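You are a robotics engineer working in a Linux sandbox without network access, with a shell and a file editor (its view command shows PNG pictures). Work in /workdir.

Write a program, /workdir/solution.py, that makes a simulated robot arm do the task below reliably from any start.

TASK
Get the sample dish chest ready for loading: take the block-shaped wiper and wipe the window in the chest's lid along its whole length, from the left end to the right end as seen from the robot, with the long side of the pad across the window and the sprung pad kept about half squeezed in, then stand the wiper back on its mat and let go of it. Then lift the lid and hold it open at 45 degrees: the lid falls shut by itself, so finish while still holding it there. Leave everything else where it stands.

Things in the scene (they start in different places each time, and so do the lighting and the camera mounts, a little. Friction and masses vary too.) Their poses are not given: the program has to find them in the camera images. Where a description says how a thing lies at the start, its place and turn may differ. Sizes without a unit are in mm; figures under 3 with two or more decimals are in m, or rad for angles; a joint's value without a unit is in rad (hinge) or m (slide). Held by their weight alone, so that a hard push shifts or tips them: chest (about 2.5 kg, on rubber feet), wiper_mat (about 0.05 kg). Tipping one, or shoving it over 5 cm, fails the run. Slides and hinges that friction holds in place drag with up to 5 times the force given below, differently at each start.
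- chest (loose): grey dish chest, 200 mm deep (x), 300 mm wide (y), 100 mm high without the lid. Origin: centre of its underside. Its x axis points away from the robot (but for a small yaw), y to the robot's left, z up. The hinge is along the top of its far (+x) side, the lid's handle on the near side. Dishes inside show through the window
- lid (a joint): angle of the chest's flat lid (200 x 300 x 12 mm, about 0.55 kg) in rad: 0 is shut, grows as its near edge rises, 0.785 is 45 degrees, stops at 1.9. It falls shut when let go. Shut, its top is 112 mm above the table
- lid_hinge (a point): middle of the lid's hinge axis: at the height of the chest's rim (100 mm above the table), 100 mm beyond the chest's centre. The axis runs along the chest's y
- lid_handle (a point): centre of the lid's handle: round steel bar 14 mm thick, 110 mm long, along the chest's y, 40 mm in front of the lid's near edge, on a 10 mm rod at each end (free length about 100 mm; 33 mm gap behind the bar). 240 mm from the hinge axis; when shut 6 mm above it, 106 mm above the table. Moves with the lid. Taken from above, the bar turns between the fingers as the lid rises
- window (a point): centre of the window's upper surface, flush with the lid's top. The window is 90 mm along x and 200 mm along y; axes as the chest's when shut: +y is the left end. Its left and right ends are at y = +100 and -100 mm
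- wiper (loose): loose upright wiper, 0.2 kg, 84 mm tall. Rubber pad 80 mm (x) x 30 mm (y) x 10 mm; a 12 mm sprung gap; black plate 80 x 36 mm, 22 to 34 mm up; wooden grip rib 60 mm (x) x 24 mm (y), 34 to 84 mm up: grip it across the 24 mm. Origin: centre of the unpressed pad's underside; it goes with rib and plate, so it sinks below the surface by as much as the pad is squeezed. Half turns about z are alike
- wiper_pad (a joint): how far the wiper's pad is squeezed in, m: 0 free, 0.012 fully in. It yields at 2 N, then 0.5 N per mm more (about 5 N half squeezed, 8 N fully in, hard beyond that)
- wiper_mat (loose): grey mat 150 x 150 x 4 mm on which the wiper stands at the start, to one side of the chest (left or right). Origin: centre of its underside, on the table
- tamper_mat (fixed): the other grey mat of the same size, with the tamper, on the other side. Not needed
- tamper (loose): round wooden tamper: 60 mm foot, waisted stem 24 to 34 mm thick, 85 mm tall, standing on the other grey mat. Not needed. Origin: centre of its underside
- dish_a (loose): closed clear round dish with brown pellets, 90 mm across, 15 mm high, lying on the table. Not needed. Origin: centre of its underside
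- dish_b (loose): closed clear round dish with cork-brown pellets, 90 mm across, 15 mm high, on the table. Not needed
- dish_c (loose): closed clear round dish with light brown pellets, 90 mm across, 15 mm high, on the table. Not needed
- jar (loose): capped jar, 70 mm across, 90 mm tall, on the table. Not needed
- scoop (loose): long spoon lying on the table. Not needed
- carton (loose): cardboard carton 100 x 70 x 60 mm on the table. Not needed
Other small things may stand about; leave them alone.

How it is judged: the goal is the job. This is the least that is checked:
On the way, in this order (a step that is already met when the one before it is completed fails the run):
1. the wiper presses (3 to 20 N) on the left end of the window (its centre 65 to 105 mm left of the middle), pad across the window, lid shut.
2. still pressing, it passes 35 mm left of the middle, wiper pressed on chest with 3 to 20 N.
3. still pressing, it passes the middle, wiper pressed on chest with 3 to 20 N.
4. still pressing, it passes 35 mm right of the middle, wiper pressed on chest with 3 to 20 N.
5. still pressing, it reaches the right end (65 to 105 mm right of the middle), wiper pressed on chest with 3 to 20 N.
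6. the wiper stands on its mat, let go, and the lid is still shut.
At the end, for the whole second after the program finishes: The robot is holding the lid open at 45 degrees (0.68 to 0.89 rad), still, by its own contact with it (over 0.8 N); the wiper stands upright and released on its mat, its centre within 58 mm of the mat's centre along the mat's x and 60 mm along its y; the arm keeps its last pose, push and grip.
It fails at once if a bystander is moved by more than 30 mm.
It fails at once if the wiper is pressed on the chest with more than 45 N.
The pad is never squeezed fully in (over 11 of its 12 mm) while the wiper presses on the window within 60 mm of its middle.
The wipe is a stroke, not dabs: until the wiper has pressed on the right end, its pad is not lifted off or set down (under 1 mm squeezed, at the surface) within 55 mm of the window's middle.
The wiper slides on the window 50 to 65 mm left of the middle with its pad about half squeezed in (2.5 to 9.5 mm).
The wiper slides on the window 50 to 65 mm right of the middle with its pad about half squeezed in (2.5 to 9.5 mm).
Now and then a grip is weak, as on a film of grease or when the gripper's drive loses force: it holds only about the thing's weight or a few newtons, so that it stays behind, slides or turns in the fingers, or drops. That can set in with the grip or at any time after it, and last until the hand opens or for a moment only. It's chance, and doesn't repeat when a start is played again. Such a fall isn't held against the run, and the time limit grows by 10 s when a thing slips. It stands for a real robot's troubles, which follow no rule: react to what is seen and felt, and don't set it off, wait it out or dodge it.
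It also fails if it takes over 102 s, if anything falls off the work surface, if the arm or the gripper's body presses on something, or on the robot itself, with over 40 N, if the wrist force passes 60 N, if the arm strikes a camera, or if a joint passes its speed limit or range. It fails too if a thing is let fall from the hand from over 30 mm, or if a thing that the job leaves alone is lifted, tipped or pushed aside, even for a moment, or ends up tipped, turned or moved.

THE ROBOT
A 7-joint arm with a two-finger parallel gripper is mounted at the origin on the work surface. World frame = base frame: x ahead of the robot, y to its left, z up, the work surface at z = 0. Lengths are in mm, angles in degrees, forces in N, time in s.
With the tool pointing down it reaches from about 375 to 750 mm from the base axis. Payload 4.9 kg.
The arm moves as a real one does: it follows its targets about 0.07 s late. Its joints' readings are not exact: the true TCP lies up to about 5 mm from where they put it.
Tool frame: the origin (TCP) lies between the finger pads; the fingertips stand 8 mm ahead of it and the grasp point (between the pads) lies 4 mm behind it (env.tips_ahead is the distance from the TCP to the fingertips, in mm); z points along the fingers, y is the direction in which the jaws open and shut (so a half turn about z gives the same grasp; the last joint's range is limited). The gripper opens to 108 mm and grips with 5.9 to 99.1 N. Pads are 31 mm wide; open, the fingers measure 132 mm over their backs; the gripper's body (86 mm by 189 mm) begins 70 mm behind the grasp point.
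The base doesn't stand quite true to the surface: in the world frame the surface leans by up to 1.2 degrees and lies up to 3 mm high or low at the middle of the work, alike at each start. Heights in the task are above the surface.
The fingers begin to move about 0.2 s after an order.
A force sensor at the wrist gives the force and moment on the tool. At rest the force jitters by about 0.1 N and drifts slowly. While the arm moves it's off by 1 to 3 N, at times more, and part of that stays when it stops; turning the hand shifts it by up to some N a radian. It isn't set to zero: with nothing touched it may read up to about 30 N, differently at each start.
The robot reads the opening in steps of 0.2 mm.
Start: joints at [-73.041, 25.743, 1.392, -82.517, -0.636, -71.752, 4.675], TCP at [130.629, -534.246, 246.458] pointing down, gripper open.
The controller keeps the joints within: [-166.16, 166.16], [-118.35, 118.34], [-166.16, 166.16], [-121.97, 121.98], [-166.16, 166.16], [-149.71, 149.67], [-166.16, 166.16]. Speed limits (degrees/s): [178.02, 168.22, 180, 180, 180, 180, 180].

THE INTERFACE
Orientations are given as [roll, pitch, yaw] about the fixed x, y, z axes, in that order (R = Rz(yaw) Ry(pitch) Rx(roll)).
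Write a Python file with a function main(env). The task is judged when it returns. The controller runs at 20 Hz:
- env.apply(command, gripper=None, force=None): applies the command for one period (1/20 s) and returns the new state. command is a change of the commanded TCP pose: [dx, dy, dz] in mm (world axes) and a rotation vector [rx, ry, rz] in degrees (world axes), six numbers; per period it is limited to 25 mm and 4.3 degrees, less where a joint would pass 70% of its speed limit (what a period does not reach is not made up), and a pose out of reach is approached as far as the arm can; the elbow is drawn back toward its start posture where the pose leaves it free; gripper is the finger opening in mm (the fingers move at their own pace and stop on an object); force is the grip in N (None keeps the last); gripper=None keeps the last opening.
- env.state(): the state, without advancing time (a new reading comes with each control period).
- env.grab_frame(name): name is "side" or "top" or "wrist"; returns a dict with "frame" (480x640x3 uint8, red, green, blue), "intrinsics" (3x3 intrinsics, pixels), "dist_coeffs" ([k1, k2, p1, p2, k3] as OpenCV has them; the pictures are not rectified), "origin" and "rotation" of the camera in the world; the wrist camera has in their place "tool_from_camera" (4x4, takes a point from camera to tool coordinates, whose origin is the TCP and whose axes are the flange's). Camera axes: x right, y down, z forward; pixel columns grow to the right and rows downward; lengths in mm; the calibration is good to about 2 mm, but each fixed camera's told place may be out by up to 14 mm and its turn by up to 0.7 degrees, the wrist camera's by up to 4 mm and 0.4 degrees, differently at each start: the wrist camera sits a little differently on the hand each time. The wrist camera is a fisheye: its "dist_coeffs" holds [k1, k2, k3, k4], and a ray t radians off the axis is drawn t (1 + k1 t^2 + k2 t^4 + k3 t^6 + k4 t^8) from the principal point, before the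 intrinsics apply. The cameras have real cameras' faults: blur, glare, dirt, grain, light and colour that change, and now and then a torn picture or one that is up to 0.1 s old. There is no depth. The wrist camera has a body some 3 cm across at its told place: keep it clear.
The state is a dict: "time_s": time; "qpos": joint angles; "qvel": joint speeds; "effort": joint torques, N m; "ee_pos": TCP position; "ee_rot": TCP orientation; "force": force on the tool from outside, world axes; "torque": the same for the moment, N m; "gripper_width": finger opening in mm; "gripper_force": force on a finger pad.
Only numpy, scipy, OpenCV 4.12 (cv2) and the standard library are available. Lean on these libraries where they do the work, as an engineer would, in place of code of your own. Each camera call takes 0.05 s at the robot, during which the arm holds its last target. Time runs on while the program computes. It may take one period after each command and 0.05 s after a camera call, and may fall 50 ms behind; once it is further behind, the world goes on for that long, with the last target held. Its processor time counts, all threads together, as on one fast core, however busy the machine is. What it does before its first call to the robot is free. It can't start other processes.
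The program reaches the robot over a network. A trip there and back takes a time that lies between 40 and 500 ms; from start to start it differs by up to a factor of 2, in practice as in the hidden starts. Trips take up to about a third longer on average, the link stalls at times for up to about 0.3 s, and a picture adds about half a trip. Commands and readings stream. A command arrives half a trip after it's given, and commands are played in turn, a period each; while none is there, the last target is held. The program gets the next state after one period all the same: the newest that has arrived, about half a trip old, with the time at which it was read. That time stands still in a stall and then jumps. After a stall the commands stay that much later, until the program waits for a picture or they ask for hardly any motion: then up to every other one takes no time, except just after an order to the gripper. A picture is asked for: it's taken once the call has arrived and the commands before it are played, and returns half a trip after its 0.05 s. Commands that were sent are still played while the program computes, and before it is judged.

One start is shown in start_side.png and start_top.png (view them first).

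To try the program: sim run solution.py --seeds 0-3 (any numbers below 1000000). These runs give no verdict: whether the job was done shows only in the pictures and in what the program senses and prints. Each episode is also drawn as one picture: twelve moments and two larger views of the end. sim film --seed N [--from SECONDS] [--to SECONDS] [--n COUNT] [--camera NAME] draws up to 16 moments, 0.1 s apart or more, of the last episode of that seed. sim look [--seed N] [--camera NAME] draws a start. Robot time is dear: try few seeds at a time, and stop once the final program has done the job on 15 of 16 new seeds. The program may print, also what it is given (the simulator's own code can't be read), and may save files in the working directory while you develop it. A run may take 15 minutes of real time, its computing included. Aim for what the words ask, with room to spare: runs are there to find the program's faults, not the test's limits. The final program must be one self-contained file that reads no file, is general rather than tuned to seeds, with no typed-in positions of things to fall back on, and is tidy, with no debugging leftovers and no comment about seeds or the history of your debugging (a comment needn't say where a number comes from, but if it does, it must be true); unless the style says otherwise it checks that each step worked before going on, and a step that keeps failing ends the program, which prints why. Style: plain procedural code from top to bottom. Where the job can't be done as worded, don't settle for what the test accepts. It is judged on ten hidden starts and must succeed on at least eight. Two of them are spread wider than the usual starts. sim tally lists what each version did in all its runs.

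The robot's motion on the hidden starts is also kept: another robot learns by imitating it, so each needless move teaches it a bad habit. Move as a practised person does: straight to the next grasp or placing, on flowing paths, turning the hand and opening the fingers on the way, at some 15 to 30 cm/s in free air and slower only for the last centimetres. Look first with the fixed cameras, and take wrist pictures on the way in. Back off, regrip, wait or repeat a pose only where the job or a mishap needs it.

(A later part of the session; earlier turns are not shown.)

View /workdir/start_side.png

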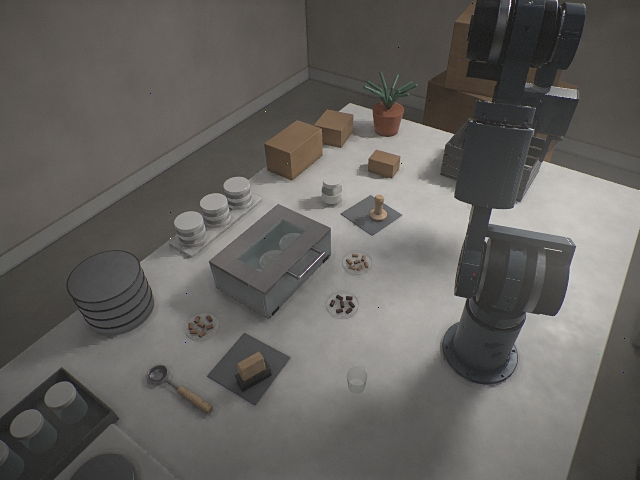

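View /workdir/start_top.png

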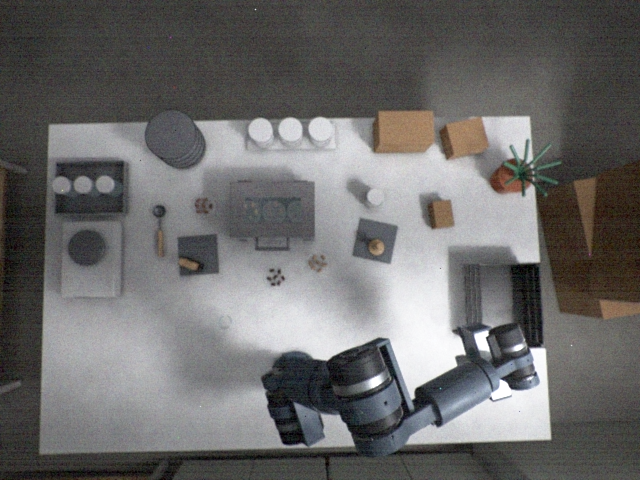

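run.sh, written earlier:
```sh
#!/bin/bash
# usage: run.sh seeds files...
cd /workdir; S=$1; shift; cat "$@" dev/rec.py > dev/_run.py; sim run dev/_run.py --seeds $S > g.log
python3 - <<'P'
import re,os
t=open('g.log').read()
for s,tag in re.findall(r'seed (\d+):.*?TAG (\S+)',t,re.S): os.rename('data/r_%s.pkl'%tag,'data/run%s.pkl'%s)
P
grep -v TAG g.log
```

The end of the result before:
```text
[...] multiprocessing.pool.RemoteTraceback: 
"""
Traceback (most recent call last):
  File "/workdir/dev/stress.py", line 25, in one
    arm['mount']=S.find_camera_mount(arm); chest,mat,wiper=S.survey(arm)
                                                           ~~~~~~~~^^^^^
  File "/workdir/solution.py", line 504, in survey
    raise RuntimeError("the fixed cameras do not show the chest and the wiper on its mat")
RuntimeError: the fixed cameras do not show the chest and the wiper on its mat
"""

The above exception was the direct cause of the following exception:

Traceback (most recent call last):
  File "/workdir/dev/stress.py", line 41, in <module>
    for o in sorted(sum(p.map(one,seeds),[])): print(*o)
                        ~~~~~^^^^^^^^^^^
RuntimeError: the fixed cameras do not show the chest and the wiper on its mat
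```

```bash
cd /workdir; PYTHONPATH=dev python3 - <<'E'
from ed import *
between('    wood = np.clip(wood / np.interp','        wood = cv2.morph','''    if view["lens"] is cv2.fisheye and ground.mean() > 0.6:  # glare pales the wood, or colours only its rim
        wood *= np.interp(ground.mean(), [0.75, 1], [1, 3])
''')
rep('/ (grey + 0.4)\n','/ (grey + 0.4) / 0.35\n')
rep('    patch = np.dstack([wood, np.clip','    wood = np.clip(wood, 0, 1)\n    patch = np.dstack([wood, np.clip')
save()
E
cat > dev/t8.py <<'E'
exec(open('dev/stress.py').read().split('def one')[0])
import glob,re
ms=S.match_shape; sc=[]
def m(*a): r=ms(*a); sc.append(r[0]); return r
S.match_shape=m
fb=S.find_box_tops; bs=[]
def b(*a): r=fb(*a); bs.append(round(r[0],2)); return r
S.find_box_tops=b
def one(fn):
    L=[l for l in pickle.load(open(fn,'rb')) if l[0]=='f']; out=[]; ref=None
    for g in (1,1.35,.45):
        e=Env(); e.fixed={n:spoil([l[2] for l in L if l[1]==n][0],g) for n in('top','side')}
        sc.clear(); sh.clear(); bs.clear()
        try: r=np.array([T[:2,3] for T in S.survey({'env':e})])
        except RuntimeError: r=None
        if g==1: ref=r
        lead=sorted(round(sc[i]+sc[i+1]-sc[i+2]-sc[i+3],2) for i in(0,4))
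        if r is None or ref is None or np.abs(r-ref).max()>15 or lead[1]-lead[0]<.25: out.append((fn,g,'FAIL' if r is None or ref is None else np.abs(r-ref).max().round(),lead,list(bs),list(sh),np.round(sc,2).tolist()))
    return out
with Pool(4) as p:
    for o in sum(p.map(one,glob.glob('data/run*.pkl')),[]): print(*o)
E
python3 dev/t8.py; python3 dev/t7.py | tail -3;  python3 dev/stress.py | grep wiper
```

```text
data/run11.pkl 1.35 FAIL [0.11, 0.29] [0.55, 0.78, 0.51] [0.41, 0.94, 0.6] [0.72, 0.93, 0.67, 0.69, 0.16, 0.37, 0.12, 0.3]
23 (array([ 490.2, -335.3,   10. ]), array([ 0.7, -0.8,  0. ]), array([0.8, 0.7, 0. ]))
23 None
23 None
wiper 0.35 0 FAIL [0.98, 0.45]
wiper 0.35 105 [2.  0.1 5. ] [0.48, 0.81]
wiper 1.4 0 FAIL [0.19, 0.4]
wiper 1.4 105 FAIL [0.05, 0.5]
wiper 2 0 FAIL [0.08, 0.51]
wiper 2 4 [-6.1  2.7 -1.2] [0.16, 0.7]
wiper 2 8 FAIL [0.69, 0.46]
wiper 2 11 FAIL [0.3, 0.46]
wiper 2 100 FAIL [0.39, 0.51]
wiper 2 103 FAIL [0.88, 0.56]
wiper 2 105 FAIL [0.0, 0.42]
wiper 2.8 0 FAIL [0.03, 0.49]
wiper 2.8 4 [-5.4  2.2 -0. ] [0.04, 0.62]
wiper 2.8 8 FAIL [0.42, 0.42]
wiper 2.8 11 FAIL [0.17, 0.33]
wiper 2.8 14 FAIL [0.52, 0.42]
wiper 2.8 15 FAIL [0.08, 0.42]
wiper 2.8 100 FAIL [0.03, 0.51]
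wiper 2.8 103 [ 0.8  7.1 -1.6] [0.42, 0.59]
wiper 2.8 105 FAIL [0.0, 0.17]
wiper 2.8 106 [ 0.9  4.8 -1.7] [0.07, 0.74]
```

```bash
cd /workdir; PYTHONPATH=dev python3 - <<'E'
from ed import *
rep('left, height, speed = STROKE_END, touch - SQUEEZE, 0.0','left, height, speed, presses = STROKE_END, touch - SQUEEZE, 0.0, []')
rep('''gripped afresh for the lift
            return True
''','''gripped afresh for the lift
            presses = median_filter(presses, 11)
            print(f"Stroke made, pressing with {presses.min():.1f} to {presses.max():.1f} N.")
            return bool(PAD_PRELOAD + PAD_RATE < presses.min() and presses.max() < PAD_PRELOAD + 12 * PAD_RATE)
''')
rep('''        excess = felt(arm, 5)[2] - hanging - PAD_PRELOAD''','''        presses.append(felt(arm, 5)[2] - hanging)
        excess = presses[-1] - PAD_PRELOAD''')
rep('from scipy.optimize','from scipy.ndimage import median_filter\nfrom scipy.optimize')
rep('right end; True if it got there.','right end; True if it pressed all the way.')
rep('''        wiper = scene["wiper"] = search_for_wiper''','''        print("The wiper is not safely held or placed; looking for it.")
        wiper = scene["wiper"] = search_for_wiper''')
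rep('''        if lift_lid(arm, scene):
            return
''','''        if lift_lid(arm, scene):
            return
        print("The handle was not held firmly.")
''')
save()
E
awk 'length>120{print FILENAME": "FNR}' solution.py; sed -n '300,$p' solution.py | head -c 29000
```

```bash
cd /workdir; dev/run.sh 19,22,23,105 solution.py dev/trace.py dev/fault.py | grep -v drawn; python3 dev/stat.py
```

```text
                               f_scale=max(1, search / 8), xtol=1e-2, ftol=1e-2).x
        share = np.mean((np.abs(misses(change)) < 2) & (weights > 0.2))
    return share, moved(change)


def fit_rib(view, wiper, spread, searches):
    """Refine the wiper's pose from the outline of its wooden rib."""
    points = corners(RIB)
    outline = points[cv2.convexHull(np.float32(project(view, transform(wiper, points))), returnPoints=False)[:, 0]]
    red, _, blue = colours_at(view, transform(wiper, (points + RIB_MIDDLE) / 2)).mean(axis=0)
    if red - blue > 0.2 or red < 0.9:  # colour sets the rib off best, unless glare has bleached it
        view = dict(view, smooth=in_grains(np.dstack([wood_map(view)] * 3), 0.01))
    return fit_edges(view, wiper, list(zip(outline, np.roll(outline, 1, axis=0))), [], spread, searches)


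# ---------------------------------------------------------------- the arm

def hand_pose(arm):
    return pose(arm["state"]["ee_pos"], arm["state"]["ee_rot"])


def step(arm, target, opening=None):
    """Command a hand pose for one period."""
    shift = target[:3, 3] - arm["target"][:3, 3]
    turn = Rotation.from_matrix(target[:3, :3] @ arm["target"][:3, :3].T).as_rotvec(degrees=True)
    if opening in (None, arm["opening"]):
        state = arm["env"].apply(np.r_[shift, turn])
    else:
        state = arm["env"].apply(np.r_[shift, turn], gripper=opening, force=GRIP)
        arm["opening"] = opening
    arm["stale"] = arm["stale"] + 1 if state["time_s"] == arm["state"]["time_s"] else 0
    if not arm["stale"]:
        arm["forces"].append(state["force"])
    arm["state"], arm["target"] = state, target
    if holds(arm, RIB_WIDTH):
        arm["last_held"] = state["ee_pos"]


def dwell(arm, periods):
    for _ in range(periods):
        step(arm, arm["target"])


def felt(arm, readings):
    return np.median(arm["forces"][-readings:], axis=0)


def holds(arm, width):
    return arm["state"]["gripper_width"] > width - 4


def holds_firmly(arm, width):
    return abs(arm["state"]["gripper_width"] - width) < 4 and arm["state"]["gripper_force"] > GRIP / 2


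def path(start, via, end, speed=TRAVEL_SPEED, end_speed=0.0, straight=(0, 0)):
    """Hand poses, one a period, on a path rounded off at `via`; no turning in the `straight` mm at its ends."""
    points = [start[:3, 3]]
    for point in (*via, end[:3, 3]):  # long legs are divided so that a corner is cut by 80 mm at most
        points += list(np.linspace(points[-1], point, int(np.linalg.norm(point - points[-1]) / 160) + 2)[1:])
    degree = min(2, len(points) - 1)
    knots = np.r_[[0] * degree, np.linspace(0, 1, len(points) - degree + 1), [1] * degree]
    curve = BSpline(knots, points, degree)(0.5 - 0.5 * np.cos(np.linspace(0, np.pi, 300)))
    run = np.r_[0, np.cumsum(np.linalg.norm(np.diff(curve, axis=0), axis=1) + 1e-6)]
    turn = hand_angles(end) - hand_angles(start)
    before, after = np.minimum(straight, run[-1] / 3)
    turned = 0.5 - 0.5 * np.cos(np.pi * np.clip((run - before) / (run[-1] - before - after), 0, 1))
    degrees_per_mm = np.linalg.norm(turn) * np.abs(np.gradient(turned, run))
    bend = np.linalg.norm(np.gradient(np.gradient(curve, run, axis=0), run, axis=0), axis=1)
    speeds = np.minimum(TURN_RATE / (degrees_per_mm + 1e-9), np.sqrt(2 * ACCELERATION / (bend + 1e-9))).clip(max=speed)
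    speeds[[0, -1]] = 0, end_speed
    speeds = np.sqrt(np.min(speeds ** 2 + 2 * ACCELERATION * np.abs(run - run[:, None]), axis=1))
    times = np.r_[0, np.cumsum(2 * np.diff(run) / (speeds[1:] + speeds[:-1]))]
    ticks = np.linspace(0, times[-1], int(times[-1] / PERIOD) + 2)[1:]
    poses = np.tile(np.eye(4), (len(ticks), 1, 1))
    angles = hand_angles(start) + np.outer(np.interp(ticks, times, turned), turn)
    poses[:, :3, :3] = Rotation.from_euler("xyz", angles, degrees=True).as_matrix() @ POINTING_DOWN[:3, :3]
    poses[:, :3, 3] = np.column_stack([np.interp(ticks, times, axis) for axis in curve.T])
    return poses


def move(arm, via, end, opening=None, carrying=None, **pace):
    """Follow a path. If a thing of width `carrying` leaves the fingers, brake and return False."""
    for target in path(arm["target"], via, end, **pace):
        stride = target[:3, 3] - arm["target"][:3, 3]
        step(arm, target, opening)
        if carrying and not holds(arm, carrying):
            for share in (0.8, 0.6, 0.4, 0.2):
                step(arm, pose(share * stride) @ arm["target"])
            return False
    return True


def open_to(arm, opening):
    for _ in range(60):
        step(arm, arm["target"], opening)
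        if arm["state"]["gripper_width"] > opening - 3:
            return
    raise RuntimeError("the fingers do not open")


def close_on(arm, width):
    """Grip a supported thing of that width, afresh if the grip feels weak; True once it is held firmly."""
    for _ in range(2):
        weak = 0
        for _ in range(40):
            step(arm, arm["target"], 0)
            if holds_firmly(arm, width) or not holds(arm, width):
                return holds(arm, width)
            weak += not arm["stale"] and arm["state"]["gripper_width"] < width + 2
            if weak > 4:
                break
        open_to(arm, arm["state"]["gripper_width"] + 6)
    return False


def fit_spring(heights, forces):
    """Fit the pad's step and ramp to force readings; returns (height of first touch, reading before it)."""
    levels = min(heights) + np.arange(0, 18, 0.1)
    depths = np.maximum(levels[:, None] - heights, 0)
    rest = forces - np.minimum(4 * depths, PAD_PRELOAD) - PAD_RATE * depths
    best = np.argmin(rest.std(axis=1))
    return levels[best], np.median(rest[best])


def lower_until_touch(arm, expected, squeeze, width=RIB_WIDTH):
    """Lower the held wiper until its pad is squeezed in by `squeeze`.

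    Returns (TCP height at first touch, vertical force reading while it hung free), both None if the
    wiper was lost.
    """
    forces = [force[2] for force in arm["forces"][-10:]]
    heights = [np.inf] * len(forces)
    speed, pressing, goal = APPROACH_SPEED, 0, -np.inf
    for _ in range(int(10 / PERIOD)):
        height = arm["target"][2, 3]
        if not holds(arm, width):
            return None, None
        if height < expected - 30:
            break
        if pressing:
            touch, hanging = fit_spring(heights[-30:], forces[-30:])
            goal = touch - squeeze
            if pressing > 4 and height < goal + 0.5:
                move(arm, [], raised(arm["target"], goal - height))
                return touch, hanging
        wanted = np.clip(3 * (height - expected - 3), TOUCH_SPEED, APPROACH_SPEED)
        speed = 0.0 if arm["stale"] > 2 else min(wanted, speed + ACCELERATION * PERIOD, max(height - goal, 0) / PERIOD)
        step(arm, raised(arm["target"], -speed * PERIOD))
        if not arm["stale"]:
            heights.append(arm["state"]["ee_pos"][2])
            forces.append(arm["state"]["force"][2])
            threshold = 1.3 + wanted / APPROACH_SPEED  # the readings get rougher with speed
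            pressing, goal = (pressing + 1, goal) if min(forces[-2:]) > np.median(forces) + threshold else (0, -np.inf)
    raise RuntimeError("no surface was felt under the wiper")


# ---------------------------------------------------------------- looking

def fixed_view(arm, name):
    shot = arm["env"].grab_frame(name)
    return make_view(shot, pose(shot["origin"], shot["rotation"]))


def wrist_view(arm, settle=3):
    dwell(arm, settle)
    shot = arm["env"].grab_frame("wrist")
    arm["state"] = arm["env"].state()
    hand, half = hand_pose(arm), arm["state"]["gripper_width"] / 2
    if np.linalg.norm(hand[:3, 3] - arm["target"][:3, 3]) > 5 and np.abs(arm["state"]["qvel"]).max() < 2:
        arm["target"] = hand  # the controller does not make up for motion that it cut short
    gripper = [((-18, half - 1, -80), (18, half + 15, 10)), ((-18, -half - 15, -80), (18, 1 - half, 10)),
               ((-22, -100, -124), (22, 100, -72)), ((-45, -100, -170), (45, 100, -124))]
    return make_view(shot, hand @ arm["mount"], [(hand, gripper)])


def find_camera_mount(arm):
    """The wrist camera's pose on the hand: as told, corrected by where it sees the open fingers."""
    for _ in range(2):
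        shot = arm["env"].grab_frame("wrist")
        told = np.array(shot["tool_from_camera"])
        share, fingers = fit_edges(make_view(shot, told), np.eye(4), FINGER_EDGES, [],
                                   [2, 2, 2, 0.2, 0.2, 0.2], [12, 4, 3])
        if share > 0.7 and np.linalg.norm(fingers[:3, 3]) < 7:
            return np.linalg.inv(fingers) @ told
    return told


def survey(arm):
    """Rough poses of the chest, the wiper's mat and the wiper, from the fixed cameras."""
    for _ in range(TRIES):
        top, side = fixed_view(arm, "top"), fixed_view(arm, "side")
        _, chest = find_box_tops(top, side, [CHEST, WINDOW], (560, 0), 440, range(-36, 37, 3))
        share, chest = fit_edges(top, chest, box_edges(CHEST, WINDOW), [CHEST], [20, 20, 0, 0, 0, 5], [5, 3])
        candidates = []
        for beside in (400, -400):
            score, mat = find_box_tops(top, side, [MAT], chest[:2, 3] + [-120, beside], 330, range(-45, 45, 5))
            _, mat = fit_edges(top, mat, box_edges(MAT), [], [10, 10, 0, 0, 0, 5], [3])
            guesses = [pose(mat[:3, 3] + MAT_TOP * UP, [0, 0, yaw]) for yaw in range(-90, 90, 10)]
            wipers = [match_shape(view, WIPER_PARTS, guesses, 85) for view in (top, side)]
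            tampers = [match_shape(view, TAMPER_PARTS, guesses[:1], 85) for view in (top, side)]
            lead = sum(w[0] - t[0] for w, t in zip(wipers, tampers))
            candidates.append((lead if score > 0.7 and wipers[0][0] > 0.6 else -1, mat, wipers[0][1]))
        lead, mat, wiper = max(candidates, key=lambda candidate: candidate[0])
        if share > 0.6 and lead > 0.04:
            return chest, mat, wiper
    raise RuntimeError("the fixed cameras do not show the chest and the wiper on its mat")


def locate_wiper(arm, wiper, mat):
    """Exact poses of the wiper and its mat below the hand. The mat's size in the picture gives their height."""
    for attempt in range(TRIES):
        if attempt:  # glare depends on the point of view
            move(arm, [], arm["target"] @ pose([15, 30 * attempt * (-1) ** attempt, 0]))
        view = wrist_view(arm)
        guesses = [wiper @ pose(angles=[0, 0, 6 * k]) for k in range(-3 - 4 * attempt, 4 + 4 * attempt)]
        _, found = match_shape(view, WIPER_PARTS, guesses, 60)
        around = dict(view, blockers=[*view["blockers"], (found, [((-46, -24, 0), (46, 24, 86))])])
        shifted = pose((found - wiper)[:3, 3]) @ mat
        share, fitted = fit_edges(around, shifted, box_edges(MAT), [], [10, 10, 5, 0, 0, 4], [26, 8, 3])
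        fitted = on_table(fitted) if share > 0.65 else shifted
        found[2, 3] = fitted[2, 3] + MAT_TOP
        share, found = fit_rib(view, found, [6, 6, 0, 0, 0, 6], [16, 6, 4])
        if share > 0.56 - 0.04 * attempt:
            return found, fitted
    raise RuntimeError("the wrist camera does not show the wiper on its mat")


def locate_chest(arm, chest):
    """Exact pose of the chest below the held wiper, and the view; in glare, the pose measured before stands."""
    best = (0.3, chest)
    for search in (26, 44):
        view = wrist_view(arm)
        around = dict(view, blockers=[*view["blockers"], (hand_pose(arm), [((-45, -21, -40), (45, 21, 50))])])
        fit = fit_edges(around, chest, box_edges(CHEST, WINDOW), [CHEST], [10, 10, 3, 0.3, 0.3, 2], [search, 8, 3])
        best = max(best, fit, key=lambda fit: fit[0])
        if best[0] > 0.55:
            break
    return on_table(best[1]), view


def locate_in_hand(arm, view):
    """Where the middle of the held wiper's underside is: (along the rib, below the TCP)."""
    hand = hand_pose(arm)
    _, wiper = fit_rib(view, hand @ pose(GRIP_HEIGHT * UP) @ POINTING_DOWN, [1, 1, 20, 0, 0, 0], [20, 8, 4])
    return (np.linalg.inv(hand) @ wiper)[[0, 2], 3]


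def locate_handle(arm, chest):
    """The chest's pose as it best fits the handle below the hand; in glare, the pose measured before stands."""
    share, found = fit_edges(wrist_view(arm), chest, box_edges(LID, WINDOW, BAR), [], [4, 4, 0, 0, 0, 0.3], [14, 5, 3])
    return found if share > 0.35 else chest


def surface_under(scene, point):
    """Height of the lid, the mat or the table below a point."""
    for name, box in (("chest", LID), ("mat", MAT)):
        if inside(point, scene[name], box, [0, 0, np.inf]):
            return scene[name][2, 3] + box[1][2]
    return (scene["chest"][2, 3] + scene["mat"][2, 3]) / 2


def wooden_spots(view, scene):
    """Points on the lid, mat or table at which the wrist picture shows something of wood, with their rays."""
    wood = np.uint8(wood_map(view) > np.where(view["image"][..., 0] > 0.97, 0.05, 0.12))  # glare pales it
    _, _, stats, centres = cv2.connectedComponentsWithStats(cv2.morphologyEx(wood, cv2.MORPH_OPEN, np.ones((13, 13))))
    eye = view["camera"][:3, 3]
    for centre in centres[1:][stats[1:, cv2.CC_STAT_AREA] > 500]:
        ray = view["camera"][:3, :3] @ [*cv2.fisheye.undistortPoints(centre[None, None], view["K"], view["D"])[0, 0], 1]
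        ray /= ray[2]
        level = surface_under(scene, eye + ray * (LID_TOP + 30 - eye[2]))
        if level < LID_TOP / 2:
            level = min(surface_under(scene, eye + ray * (30 - eye[2])), scene["mat"][2, 3] + MAT_TOP)
        yield eye + ray * (level - eye[2]), ray


def find_loose_wiper(view, scene, near):
    """Pose of the wiper, upright, on its side or on its end, somewhere near a point; None if it is not seen."""
    best = (0.4, None)
    for spot, ray in wooden_spots(view, scene):
        if np.linalg.norm((spot - near)[:2]) > 250:
            continue
        for angles, rib_height in (((0, 0, 0), RIB_MIDDLE[2]), ((90, 0, 0), 17), ((0, 90, 0), 40)):
            guesses = [pose(spot + ray * rib_height, np.add(angles, [0, 0, yaw])) @ pose(-RIB_MIDDLE)
                       for yaw in range(0, 360, 10)]
            score, wiper = match_shape(view, WIPER_PARTS, guesses, 20)
            vertical = np.abs(wiper[2, :3])
            share, wiper = fit_rib(view, wiper, 6 * np.r_[1 - vertical, vertical], [10, 4])
            samples = [RIB_MIDDLE, *corners(((-36, -15, 26), (36, 15, 32)))]
            shades = colours_at(view, transform(wiper, samples)).mean(axis=1)
            plate_is_black = np.percentile(shades[1:], 30) < 0.55 * shades[0]
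            if plate_is_black and score * (1 + share) / 2 > best[0]:
                best = (score * (1 + share) / 2, wiper)
    return best[1]


# ---------------------------------------------------------------- the steps of the job

def grasp_yaw(arm, scene, wrist_range):
    """Of the two hand turns that grip the rib, the one with less turning from here to the wiper to the window."""
    wiper, now = scene["wiper"], hand_angles(arm["target"])[2]
    yaws = [yaw for yaw in yaw_of(wiper) + np.array([-180, 0, 180]) if abs(yaw - bearing_of(wiper)) < wrist_range]
    return min(yaws, key=lambda yaw: 1.1 * abs(yaw - now) + abs(yaw - yaw_of(scene["chest"])))


def travel(arm, end, opening):
    """Move through free air, bowing out round the robot's base where the straight line passes too near."""
    via = np.linspace(arm["target"][:3, 3], end[:3, 3], 4)[1:3]
    radii = np.linalg.norm(via[:, :2], axis=1, keepdims=True)
    via[:, :2] *= np.maximum(1, min(420, np.linalg.norm(end[:2, 3])) / radii)
    move(arm, via, end, opening)


def look_down_at(point, height, yaw):
    """Hand pose with the wrist camera about over a point, as far as the arm's inner reach allows."""
    hand = hand_down([*point[:2], height], yaw) @ pose([-45, 0, 0])
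    hand[:2, 3] *= max(1, 385 / np.linalg.norm(hand[:2, 3]))
    return hand


def carrying_height(scene):
    return scene["chest"][2, 3] + LID_TOP + GRIP_HEIGHT + 42


def clear_of_chest(scene, hand, opening):
    """Whether the fingers and the gripper's body keep off the chest at that hand pose."""
    points = [(x, y, -74) for x in np.linspace(-43, 43, 5) for y in np.linspace(-95, 95, 9)]
    points += list(corners(((-16, -opening / 2 - 12, -74), (16, opening / 2 + 12, 8))))
    return not inside(transform(hand, points), scene["chest"], CHEST, 3).any()


def go_to_wiper(arm, scene):
    """Come to stand over the wiper and find it exactly."""
    rough = scene["wiper"]
    travel(arm, look_down_at(rough[:3, 3], 150, grasp_yaw(arm, scene, 120)), 70)
    wiper, mat = locate_wiper(arm, rough, scene["mat"])
    # The top camera's error is much the same for the chest as for the mat.
    scene.update(wiper=wiper, mat=mat, chest=pose((mat - scene["mat"])[:3, 3]) @ scene["chest"])


def take_wiper(arm, scene):
    """Grip the upright wiper by its rib; True if it is held."""
    foot = scene["wiper"][:3, 3]
    grasp = hand_down(foot + GRIP_HEIGHT * UP, grasp_yaw(arm, scene, 140))
    if not clear_of_chest(scene, raised(grasp, 5), 40):
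        raise RuntimeError("the wiper stands too near the chest to be gripped")
    via = [foot + max(120, 0.75 * (arm["target"][2, 3] - foot[2])) * UP, foot + 85 * UP]
    for target in path(arm["target"], via, grasp, speed=150, straight=(0, 55)):
        # Narrowing beside the rib keeps the fingers from closing on the wider plate below it.
        step(arm, target, 46 if target[2, 3] > foot[2] + 100 else 29)
    return close_on(arm, RIB_WIDTH)


def over_window(scene, left, height, offset=0.0):
    """Hand pose that has the pad, held `offset` along its rib, across the window and `left` of its middle."""
    return hand_down([*transform(scene["chest"], [-offset, left, 0])[:2], height], yaw_of(scene["chest"]))


def wipe_window(arm, scene):
    """Carry the wiper to the window's left end and draw it to the right end; True if it pressed all the way."""
    here, clear = arm["target"][:3, 3], carrying_height(scene)
    via = [here + 10 * UP, [*here[:2], clear + 5]]
    if not move(arm, via, over_window(scene, STROKE_END, clear), carrying=RIB_WIDTH, straight=(50, 0)):
        return False
    scene["chest"], view = locate_chest(arm, scene["chest"])
    offset, hang = locate_in_hand(arm, view)
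    proper = max(scene["chest"][2, 3], scene["mat"][2, 3]) + LID_TOP + GRIP_HEIGHT
    expected = proper + max(hang - GRIP_HEIGHT, 0)
    move(arm, [], over_window(scene, STROKE_END, min(expected + 25, clear), offset), end_speed=APPROACH_SPEED)
    touch, hanging = lower_until_touch(arm, expected, SQUEEZE)
    if touch is None or touch > proper + 12:  # lost, or slid so far in the fingers that it needs a new grip
        return False
    left, height, speed, presses = STROKE_END, touch - SQUEEZE, 0.0, []
    dwell(arm, 2)
    for _ in range(int(15 / PERIOD)):
        if not holds(arm, RIB_WIDTH):
            return False
        if left <= -STROKE_END:
            if height < touch - SQUEEZE - 2.5 or not holds_firmly(arm, RIB_WIDTH):
                open_to(arm, RIB_WIDTH + 6)  # it gave way in the fingers, so it is gripped afresh for the lift
            presses = median_filter(presses, 11)
            print(f"Stroke made, pressing with {presses.min():.1f} to {presses.max():.1f} N.")
            return bool(PAD_PRELOAD + PAD_RATE < presses.min() and presses.max() < PAD_PRELOAD + 12 * PAD_RATE)
        # The touch sets the height; the force, which is rough in motion, only corrects clear errors.
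        presses.append(felt(arm, 5)[2] - hanging)
        excess = presses[-1] - PAD_PRELOAD - PAD_RATE * SQUEEZE
        if not arm["stale"]:
            height += np.clip(beyond(excess, 0.6), -2, 2) / PAD_RATE * 1.5 * PERIOD
        wanted = min(WIPE_SPEED * np.clip(2.5 - abs(excess), 0.1, 1), np.sqrt(ACCELERATION * (left + STROKE_END)))
        speed += np.clip(wanted - speed, -ACCELERATION * PERIOD, ACCELERATION * PERIOD / 3)
        left = max(left - speed * PERIOD, -STROKE_END)
        step(arm, over_window(scene, left, height, offset))
    raise RuntimeError("the pad could not be kept half squeezed on the window")


def put_wiper_back(arm, scene):
    """Stand the held wiper in the middle of its mat and let go; True if it is seen to stand there."""
    if not close_on(arm, RIB_WIDTH):
        return False
    here, spot = arm["target"][:3, 3], scene["mat"][:3, 3] + MAT_TOP * UP
    clear = carrying_height(scene)
    above = hand_down(spot + (GRIP_HEIGHT + 42) * UP, yaw_of(scene["chest"]))
    via = [here + 15 * UP, [*here[:2], clear + 35], [*spot[:2], clear]]
    if not move(arm, via, above, carrying=RIB_WIDTH, end_speed=APPROACH_SPEED, straight=(50, 50)):
        return False
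    if lower_until_touch(arm, spot[2] + GRIP_HEIGHT, 3)[0] is None:
        return False
    open_to(arm, 44)
    standing = pose(spot, [0, 0, yaw_of(above)])
    for _ in range(2):
        share, wiper = fit_rib(wrist_view(arm, settle=0), standing, [4, 4, 4, 0, 0, 2], [16, 6, 4])
        if share > 0.5 and inside(wiper[:3, 3], standing, ((-15, -6, -20), (15, 6, 20))):
            return True
    return False


def search_for_wiper(arm, scene):
    """After a mishap: let go, and look for the wiper round the place where it was last between the fingers."""
    near = arm["last_held"]
    open_to(arm, max(50, min(arm["state"]["gripper_width"] + 10, 90)))
    yaw = np.clip(hand_angles(arm["target"])[2], bearing_of(pose(near)) - 120, bearing_of(pose(near)) + 120)
    height = LID_TOP + 130
    for extra in (0, 60, 120):
        back = transform(arm["target"], -np.clip(height - arm["target"][2, 3], 0, 100) * UP)
        move(arm, [back], look_down_at(near, height + extra, yaw) @ pose([-extra / 2, 0, 0]), 90, straight=(40, 0))
        wiper = find_loose_wiper(wrist_view(arm), scene, near)
        if wiper is not None:
            return wiper
    raise RuntimeError("the wiper was lost and cannot be found")


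def stand_wiper_up(arm, scene):
    """Lay the fallen wiper on the lid, where the hand has room to lean, and turn it upright there."""
    wiper, chest = scene["wiper"], scene["chest"]
    width, height = (RIB_LENGTH, 26) if abs(wiper[2, 1]) > 0.7 else (RIB_WIDTH, 48)
    opening = width + 22
    rib = transform(wiper, RIB_MIDDLE)
    rib[2] = surface_under(scene, rib) + height
    # It is laid down with its rib pointing to the right, so that its pad stays off the window.
    turn = (yaw_of(chest) - 90 - np.degrees(np.arctan2(wiper[1, 2], wiper[0, 2])) + 180) % 360 - 180
    sign = np.copysign(1, turn)
    laid = hand_down(transform(chest, [0, STROKE_END - 10, LID_TOP + height]), yaw_of(chest) + 90 * sign)
    for roll, pitch in sorted(itertools.product((0, 14, -14), (0, 15, -15, 30, -30, 45, -45)), key=np.linalg.norm):
        grasp = hand_down(rib, yaw_of(laid) - turn) @ pose(angles=[roll, pitch, 0])
        if clear_of_chest(scene, grasp, opening):
            break
    else:
        raise RuntimeError("the fallen wiper lies too near the chest to be gripped")
    move(arm, [transform(grasp, -120 * UP), transform(grasp, -40 * UP)], grasp, opening, speed=150, straight=(0, 70))
    if not close_on(arm, width):
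        return
    via = [transform(grasp, -50 * UP), [*transform(grasp, -100 * UP)[:2], laid[2, 3] + 90], laid[:3, 3] + 90 * UP]
    if not move(arm, via, raised(laid, 3) @ pose(angles=[0, pitch, 0]), carrying=width, speed=200, straight=(60, 30)):
        return
    open_to(arm, opening)
    move(arm, [], laid @ pose(angles=[0, 45 * sign, 0]))
    if not close_on(arm, width):
        return
    standing = laid @ pose(angles=[0, -45 * sign, 0])
    standing[:3, 3] = transform(chest, [0, STROKE_END, LID_TOP] + RIB_MIDDLE)
    if move(arm, [laid[:3, 3] + 80 * UP], raised(standing, 30), carrying=width, straight=(25, 0)):
        lower_until_touch(arm, standing[2, 3], 3, width)


def spoke(angle):
    """From hinge to handle in the chest's frame, with the lid at that angle."""
    return transform(pose(angles=[0, angle, 0]), HANDLE - HINGE)


def swing_lid(arm, chest, unloaded, start, end):
    """Lead the held handle round the hinge between two angles and come to rest; False if it slips out."""
    hand, give, most = arm["target"], np.zeros(3), np.array([4, 5, 15])
    for angle in start + (end - start) * np.r_[0.5 - 0.5 * np.cos(np.linspace(0, np.pi, 46)), np.ones(10)]:
        # The bar rolls on the pads as it turns: give way in the lid's plane so as not to drag the chest.
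        plane = np.array([spoke(angle) / np.linalg.norm(spoke(angle)), [0, 1, 0]])
        if not arm["stale"]:
            strain = beyond(plane @ chest[:3, :3].T @ (felt(arm, 2) - unloaded), 2)
            give = np.clip(give + 0.5 * PERIOD * strain @ plane, -most, most)
        step(arm, pose(chest[:3, :3] @ (spoke(angle) - spoke(start) + give)) @ hand)
        if not holds(arm, BAR_WIDTH):
            return False
    return True


def lift_lid(arm, scene):
    """Go to the handle, grip it from above and swing the lid up; True if it is then held at its angle."""
    here, chest = arm["target"][:3, 3], scene["chest"]
    across = np.copysign(90, bearing_of(chest) - yaw_of(chest) + yaw_of(arm["target"]) / 2)
    hover = hand_down(transform(chest, HANDLE + 55 * UP), yaw_of(chest) + across)
    via = [here + 15 * UP, [*here[:2], hover[2, 3] + 5]] if here[2] < LID_TOP else []
    move(arm, via, hover, 44, straight=(55, 0))
    chest = scene["chest"] = locate_handle(arm, chest)
    bar = transform(chest, HANDLE)
    grasp = hand_down(bar - 10 * UP, yaw_of(chest) + across)
    move(arm, [bar + 35 * UP, bar + 10 * UP], grasp, 34, speed=150, straight=(0, 30))
    unloaded = felt(arm, 15)
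    if not close_on(arm, BAR_WIDTH):
        open_to(arm, 34)
        return False
    if not swing_lid(arm, chest, unloaded, 0, LID_ANGLE):
        return False
    if not holds_firmly(arm, BAR_WIDTH):
        swing_lid(arm, chest, unloaded, LID_ANGLE, 1)
        open_to(arm, 34)
        return False
    # The bar may have moved up or down the pads, but the jaws fix how far it is from the hinge on the level.
    reach = (transform(np.linalg.inv(chest), arm["state"]["ee_pos"]) - HINGE)[0]
    angle = min(range(90), key=lambda angle: abs(spoke(angle)[0] - reach))
    if abs(angle - LID_ANGLE) > 4:
        raise RuntimeError(f"the arm brought the lid to {angle:.0f} degrees")
    return True


def do_job(arm):
    arm["mount"] = find_camera_mount(arm)
    scene = dict(zip(("chest", "mat", "wiper"), survey(arm)))
    go_to_wiper(arm, scene)

    wiped = False
    for _ in range(TRIES + 2):
        if scene["wiper"][2, 2] < 0.7:
            stand_wiper_up(arm, scene)
        elif take_wiper(arm, scene):
            wiped = wiped or wipe_window(arm, scene)
            if wiped and put_wiper_back(arm, scene):
                break
        print("The wiper is not safely held or placed; looking for it.")
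        wiper = scene["wiper"] = search_for_wiper(arm, scene)
        if wiped and wiper[2, 2] > 0.7 and inside(wiper[:3, 3], scene["mat"], MAT, [-40, -40, 10]):
            break
    else:
        raise RuntimeError("the wiper could not be kept in the fingers")

    for _ in range(TRIES):
        if lift_lid(arm, scene):
            return
        print("The handle was not held firmly.")
    raise RuntimeError("the lid's handle could not be kept in the fingers")


def main(env):
    cv2.setNumThreads(1)
    arm = {"env": env, "state": env.state(), "forces": [], "stale": 0, "opening": None}
    arm["target"] = hand_pose(arm)
    try:
        do_job(arm)
        print("Done: window wiped, wiper on its mat, lid held open.")
    except RuntimeError as reason:
        print(f"Stopped: {reason}.")
```

```text
seed 19: stopped at 18.89 s: the force at the wrist passed 60 N (18.89 s, 0.53 s of it while the program computed)
  peaks (forces smoothed over 0.04 s; joint_speed as a share of its limit): {'wrist_N': 61.32, 'joint_speed': 0.3}
  printed:
    6.0 locate_wiper [[410.1, 447.1, 2.1, 0.0, 0.0, -83.5], [373.3, 458.8, -1.9, 0.0, 0.0, 0.9]] t1.00 t0.84 t0.73 t0.95 t0.67 t0.76 t1.00 t0.86
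    10.2 locate_chest [[552.0, 165.9, -7.0, 0.0, 0.0, -10.3]] t0.86
    10.2 locate_in_hand [0.6, 50.1] t1.00
    12.8 lower_until_touch [155.97, 3.27] 
    Stroke made, pressing with 4.3 to 5.4 N.
    FAULT ('put_wiper_back', 44, 'late back') 17.7917
    18.6 lower_until_touch [None, None] 
    18.6 put_wiper_back False 
    The wiper is not safely held or placed; looking for it.
seed 22: ran (52.1 s, 1.27 s of it while the program computed)
  peaks (forces smoothed over 0.04 s; joint_speed as a share of its limit): {'wrist_N': 11.51, 'joint_speed': 0.56}
  printed:
    6.4 locate_wiper [[469.2, 422.4, -1.5, 0.0, 0.0, -69.0], [444.5, 443.1, -5.5, 0.0, 0.0, 11.7]] t1.00 t0.81 t0.76 t0.92 t0.72 t0.56 t0.96 t0.97
    10.9 locate_chest [[615.4, 39.5, -7.0, 0.0, 0.0, 4.1]] t0.67
    10.9 locate_in_hand [-2.5, 45.7] t0.97
    13.2 lower_until_touch [151.44, -10.94] 
    Stroke made, pressing with 4.3 to 5.4 N.
    FAULT ('put_wiper_back', 36, '') 17.7583
    18.7 put_wiper_back False 
    The wiper is not safely held or placed; looking for it.
    21.3 search_for_wiper [483.6, 276.8, 10.8, 90.0, 0.0, 2.9] t0.52 t0.31 t0.68 t0.72 t0.79 t0.75 t0.61 t0.47
    32.3 lower_until_touch [178.41, -10.95] 
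    32.3 stand_wiper_up None 
    The wiper is not safely held or placed; looking for it.
    34.7 search_for_wiper [609.3, 124.7, 105.0, 0.0, 0.0, 3.3] t0.79 t0.97 t0.70 t0.40 t0.63 t0.61
    42.1 lower_until_touch [45.84, -10.82] 
    46.4 locate_handle [614.9, 39.3, -7.0, 0.0, 0.0, 4.2] t0.97 t0.67
    Done: window wiped, wiper on its mat, lid held open.
seed 23: ran (14.17 s, 0.52 s of it while the program computed)
  peaks (forces smoothed over 0.04 s; joint_speed as a share of its limit): {'wrist_N': 4.06, 'joint_speed': 0.35}
  printed:
    3.6 locate_wiper [[447.5, -431.7, -3.0, 0.0, 0.0, 77.5], [431.1, -436.0, -7.0, 0.0, 0.0, -9.9]] t1.00 t0.83 t0.70 t0.84 t0.58 t0.82 t0.99 t0.95
    FAULT ('wipe_window', 24, '') 6.575
    7.5 wipe_window False 
    The wiper is not safely held or placed; looking for it.
    Stopped: the wiper was lost and cannot be found.
seed 105: ran (29.72 s, 0.53 s of it while the program computed)
  peaks (forces smoothed over 0.04 s; joint_speed as a share of its limit): {'wrist_N': 10.88, 'joint_speed': 0.25}
  printed:
    4.1 locate_wiper [[430.7, -368.8, -3.0, 0.0, 0.0, -87.5], [451.3, -368.5, -7.0, 0.0, 0.0, 1.3]] t1.00 t0.95 t0.87 t0.81 t0.59 t0.86 t0.99 t1.00
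    9.6 locate_chest [[629.6, 47.5, -7.0, 0.0, 0.0, -0.1]] t0.87
    9.6 locate_in_hand [-2.3, 46.2] t0.99
    11.7 lower_until_touch [154.89, 1.59] 
    Stroke made, pressing with 4.3 to 5.0 N.
    19.7 lower_until_touch [43.77, 1.48] 
    24.0 locate_handle [631.9, 44.2, -7.0, 0.0, 0.0, -0.0] t0.98 t0.77
    Done: window wiped, wiper on its mat, lid held open.
4 run
19 T 18.8 y 86..-87 press 4.6..5.5 N depth 5.9..6.5 lid nan w 0.4 Fend [-8. -8. 43.] pics 5 orders 7 q4 120 q7 68 drift [ 1. -1.  7.]
22 T 50.6 y 86..-87 press 4.2..5.5 N depth 5.8..6.8 lid 44.0 w 13.5 Fend [-4. -2.  1.] pics 9 orders 20 q4 119 q7 128 drift [-1. -1.  1.]
23 no wipe
105 T 28.1 y 86..-87 press 4.1..5.2 N depth 5.7..6.5 lid 44.9 w 13.5 Fend [-4. -3. -1.] pics 7 orders 7 q4 107 q7 80 drift [ 0. -0.  1.]
/workdir/dev/stat.py:14: RuntimeWarning: invalid value encountered in arccos
  print(s,'T %.1f'%t[-1],'y %.0f..%.0f'%(y[pressed].max(),y[pressed].min()),'press %.1f..%.1f N'%(F.min(),F.max()),'depth %.1f..%.1f'%(sq.min(),sq.max()),'lid %.1f'%(np.degrees(np.arccos((100-x[-1])/240.07))-1.43),'w %.1f'%d['gripper_width'][-1],'Fend',(d['force'][-1]-d['force'][0]).round(),'pics',sum(l[0]=='f' for l in L),'orders',sum(l[0]=='a' and l[2] is not None for l in L),'q4 %.0f q7 %.0f'%(np.abs(d['qpos'][:,3]).max(),np.abs(d['qpos'][:,6]).max()),'drift',(d['ee_pos']-d['cmd'])[-1].round())
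```

```bash
cd /workdir; python3 - <<'E'
import sys; sys.path.insert(0,'dev')
from plot import *
np.set_printoptions(precision=1,suppress=True,linewidth=200)
d,L=load(19); m=d['time_s']>17.9
print(np.c_[d['time_s']*10,d['ee_pos'][:,2],d['cmd'][:,2],d['force'][:,2]-d['force'][0,2],d['gripper_width']][m])
L=pickle.load(open('data/run23.pkl','rb'))
cv2.imwrite('m.png',np.hstack([l[2]['frame'][:380,:,::-1] for l in L if l[0]=='f' and l[1]=='wrist' and 85<l[3]['gripper_width']<95]))
E
sed -i 's/^for seed in .*/for seed in eval(sys.argv[1]):/' dev/t7.py; cat > dev/t7b.py <<'E'
src=open('dev/t7.py').read().split('\n',1); exec(src[0])
ms=S.match_shape
def m(v,p,g,r):
    o=ms(v,p,g,r)
    if r==20: print('   ',round(o[0],2),o[1][:3,3],o[1][:3,2],sh[-1])
    return o
S.match_shape=m; exec(src[1])
E
python3 dev/t7b.py 23,
```

View /workdir/m.png

```text
[[179.5 186.1 116.9  -0.7  24. ]
 [180.  176.5 108.7   0.   24. ]
 [180.5 165.  101.9  -2.3  24. ]
 [180.8 156.5  96.5  -2.7  24. ]
 [181.4 141.4  92.6  -4.3  24. ]
 [181.8 131.4  90.1  -4.5  24. ]
 [182.5 117.6  88.3  -2.3  24.6]
 [183.  109.4  86.5  -1.2  27.8]
 [183.5 102.7  84.7  -1.3  29.3]
 [183.9  98.2  82.9  -1.5  29.7]
 [184.3  94.6  81.1  -1.3  30. ]
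 [184.9  91.3  79.3  -1.4  26.4]
 [185.4  89.6  77.5   1.4  20.9]
 [185.8  88.5  75.7   2.9  15.8]
 [186.5  86.6  75.7   4.4   7.1]
 [187.   84.8  75.7   6.3   2.4]
 [187.5  83.3  75.7  29.9   0.9]
 [187.9  82.8  75.7  42.6   0.4]]
23 None
23 None
23 None
```

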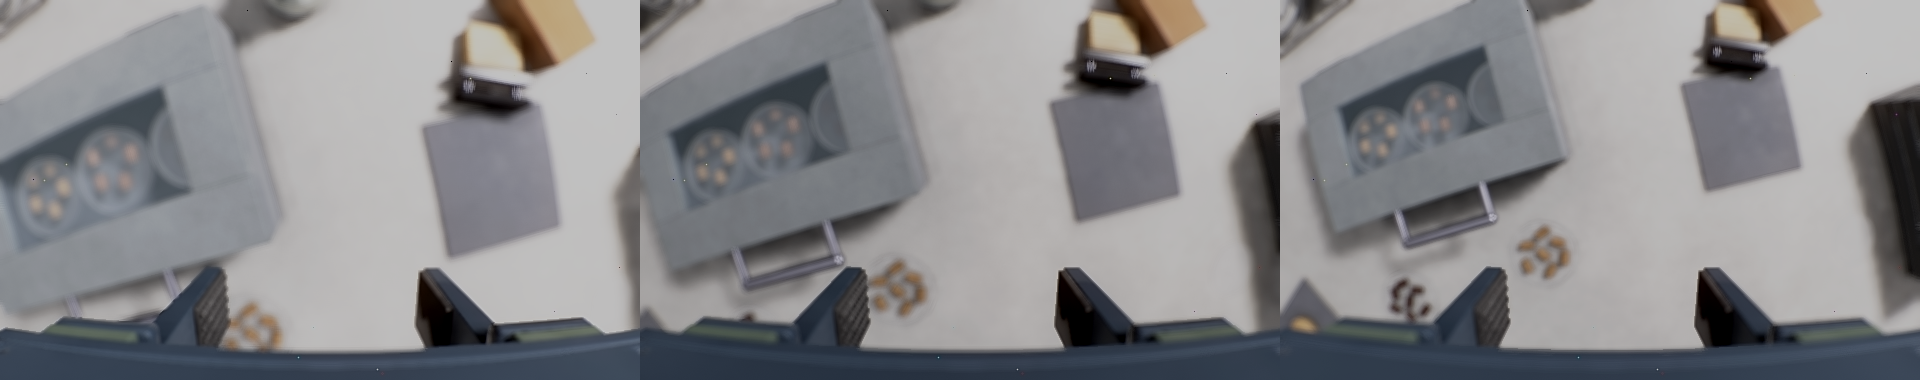

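```bash
cd /workdir; PYTHONPATH=dev python3 - <<'E'
from ed import *
between('    _, _, stats, centres','        ray = view','''    depth = cv2.GaussianBlur(cv2.distanceTransform(wood, cv2.DIST_L2, 5), (0, 0), 5)
    middles = (depth > 6) & (depth == cv2.dilate(depth, np.ones((41, 41))))
    eye = view["camera"][:3, 3]
    for centre in cv2.connectedComponentsWithStats(np.uint8(middles))[3][1:]:
''')
rep('guesses, 20)','guesses, 30)')
rep('[:2]) > 250','[:2]) > 300')
rep('(GRIP_HEIGHT + 42) * UP','(GRIP_HEIGHT + 48) * UP')
rep('''    open_to(arm, max(50, min(arm["state"]["gripper_width"] + 10, 90)))
''','''    if holds(arm, RIB_WIDTH):
        open_to(arm, np.clip(arm["state"]["gripper_width"] + 10, 50, 90))
''')
rep('''        speed = 0.0 if arm["stale"] > 2 else min(wanted, speed + ACCELERATION * PERIOD, max(height - goal, 0) / PERIOD)
''','''        to_goal = max((height - goal) / PERIOD, -APPROACH_SPEED)
        speed = 0.0 if arm["stale"] > 2 else min(wanted, to_goal, max(speed, 0) + ACCELERATION * PERIOD)
''')
rep('''            if pressing > 4 and height < goal + 0.5:
                move(arm, [], raised(arm["target"], goal - height))
''','''            if pressing > 4 and abs(height - goal) < 0.5:
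''')
rep('''        _, chest = find_box_tops(top, side, [CHEST, WINDOW], (560, 0), 440,''','''        _, chest = find_box_tops(top, side, [CHEST, WINDOW], (np.mean(REACH), 0), 440,''')
rep('PERIOD = 0.05\n','PERIOD = 0.05\nREACH = (375.0, 750.0)\n')
rep('max(1, 385 / np','max(1, (REACH[0] + 10) / np')
rep('min(420, np','min(REACH[0] + 45, np')
save()
E
python3 dev/t7.py 12,13,14,15,16,18,20,21,22,23; dev/run.sh 19 solution.py dev/trace.py dev/fault.py | grep -v drawn
```

```text
12 (array([ 476.6, -411.2,   -3. ]), array([0., 0., 1.]), array([0.6, 0.8, 0. ]))
13 (array([ 509.5, -253.5,   -4.9]), array([0., 0., 1.]), array([1. , 0.2, 0. ]))
14 (array([503.9, 239.8,  13.9]), array([-0.2,  1. ,  0. ]), array([-1. , -0.2,  0. ]))
14 (array([550.9, 153.1, 108.9]), array([0., 0., 1.]), array([1. , 0.1, 0. ]))
15 (array([582.3,  40.8, 106.5]), array([0., 0., 1.]), array([-1. ,  0.2,  0. ]))
16 (array([ 383.6, -291.3,   -2.3]), array([0., 0., 1.]), array([-1. ,  0.1,  0. ]))
18 (array([516.2, -29.2, 126.1]), array([-0.2, -1. ,  0. ]), array([ 1. , -0.2, -0. ]))
18 (array([594.1,  45.6, 109.1]), array([0., 0., 1.]), array([-1. ,  0.1,  0. ]))
20 (array([502.9, 108. ,  12.5]), array([-0.2,  1. ,  0. ]), array([-1. , -0.2, -0. ]))
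20 (array([565. , -46.1, 107.5]), array([0., 0., 1.]), array([1., 0., 0.]))
21 (array([602.4, 277.3,  37.2]), array([ 1. , -0.2,  0. ]), array([ 0., -0., -1.]))
22 (array([483.5, 277. ,  11.6]), array([ 0.1, -1. ,  0. ]), array([ 1. ,  0.1, -0. ]))
22 (array([609.2, 124.9, 106.6]), array([0., 0., 1.]), array([1. , 0.1, 0. ]))
23 None
23 None
23 None
seed 19: ran (28.67 s, 1.12 s of it while the program computed)
  peaks (forces smoothed over 0.04 s; joint_speed as a share of its limit): {'wrist_N': 18.79, 'joint_speed': 0.52}
  printed:
    6.0 locate_wiper [[410.1, 447.2, 2.0, 0.0, 0.0, -83.3], [373.4, 458.7, -2.0, 0.0, 0.0, 1.0]] t1.00 t0.84 t0.73 t0.95 t0.67 t0.81 t1.00 t0.85
    10.3 locate_chest [[552.1, 165.6, -6.4, 0.0, 0.0, -10.0]] t0.85
    10.3 locate_in_hand [0.0, 50.5] t1.00
    12.9 lower_until_touch [155.88, 3.27] 
    Stroke made, pressing with 4.6 to 5.4 N.
    FAULT ('put_wiper_back', 44, 'late back') 17.8917
    18.6 lower_until_touch [None, None] 
    18.6 put_wiper_back False 
    The wiper is not safely held or placed; looking for it.
    20.2 search_for_wiper [375.0, 456.8, 2.0, 0.0, 0.0, 169.7] t0.75 t0.66 t0.80 t1.00 t0.70 t0.43 t0.68 t0.83
    23.1 locate_handle [553.9, 163.4, -6.4, 0.0, 0.0, -10.1] t0.80
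    Done: window wiped, wiper on its mat, lid held open.
1 run
```

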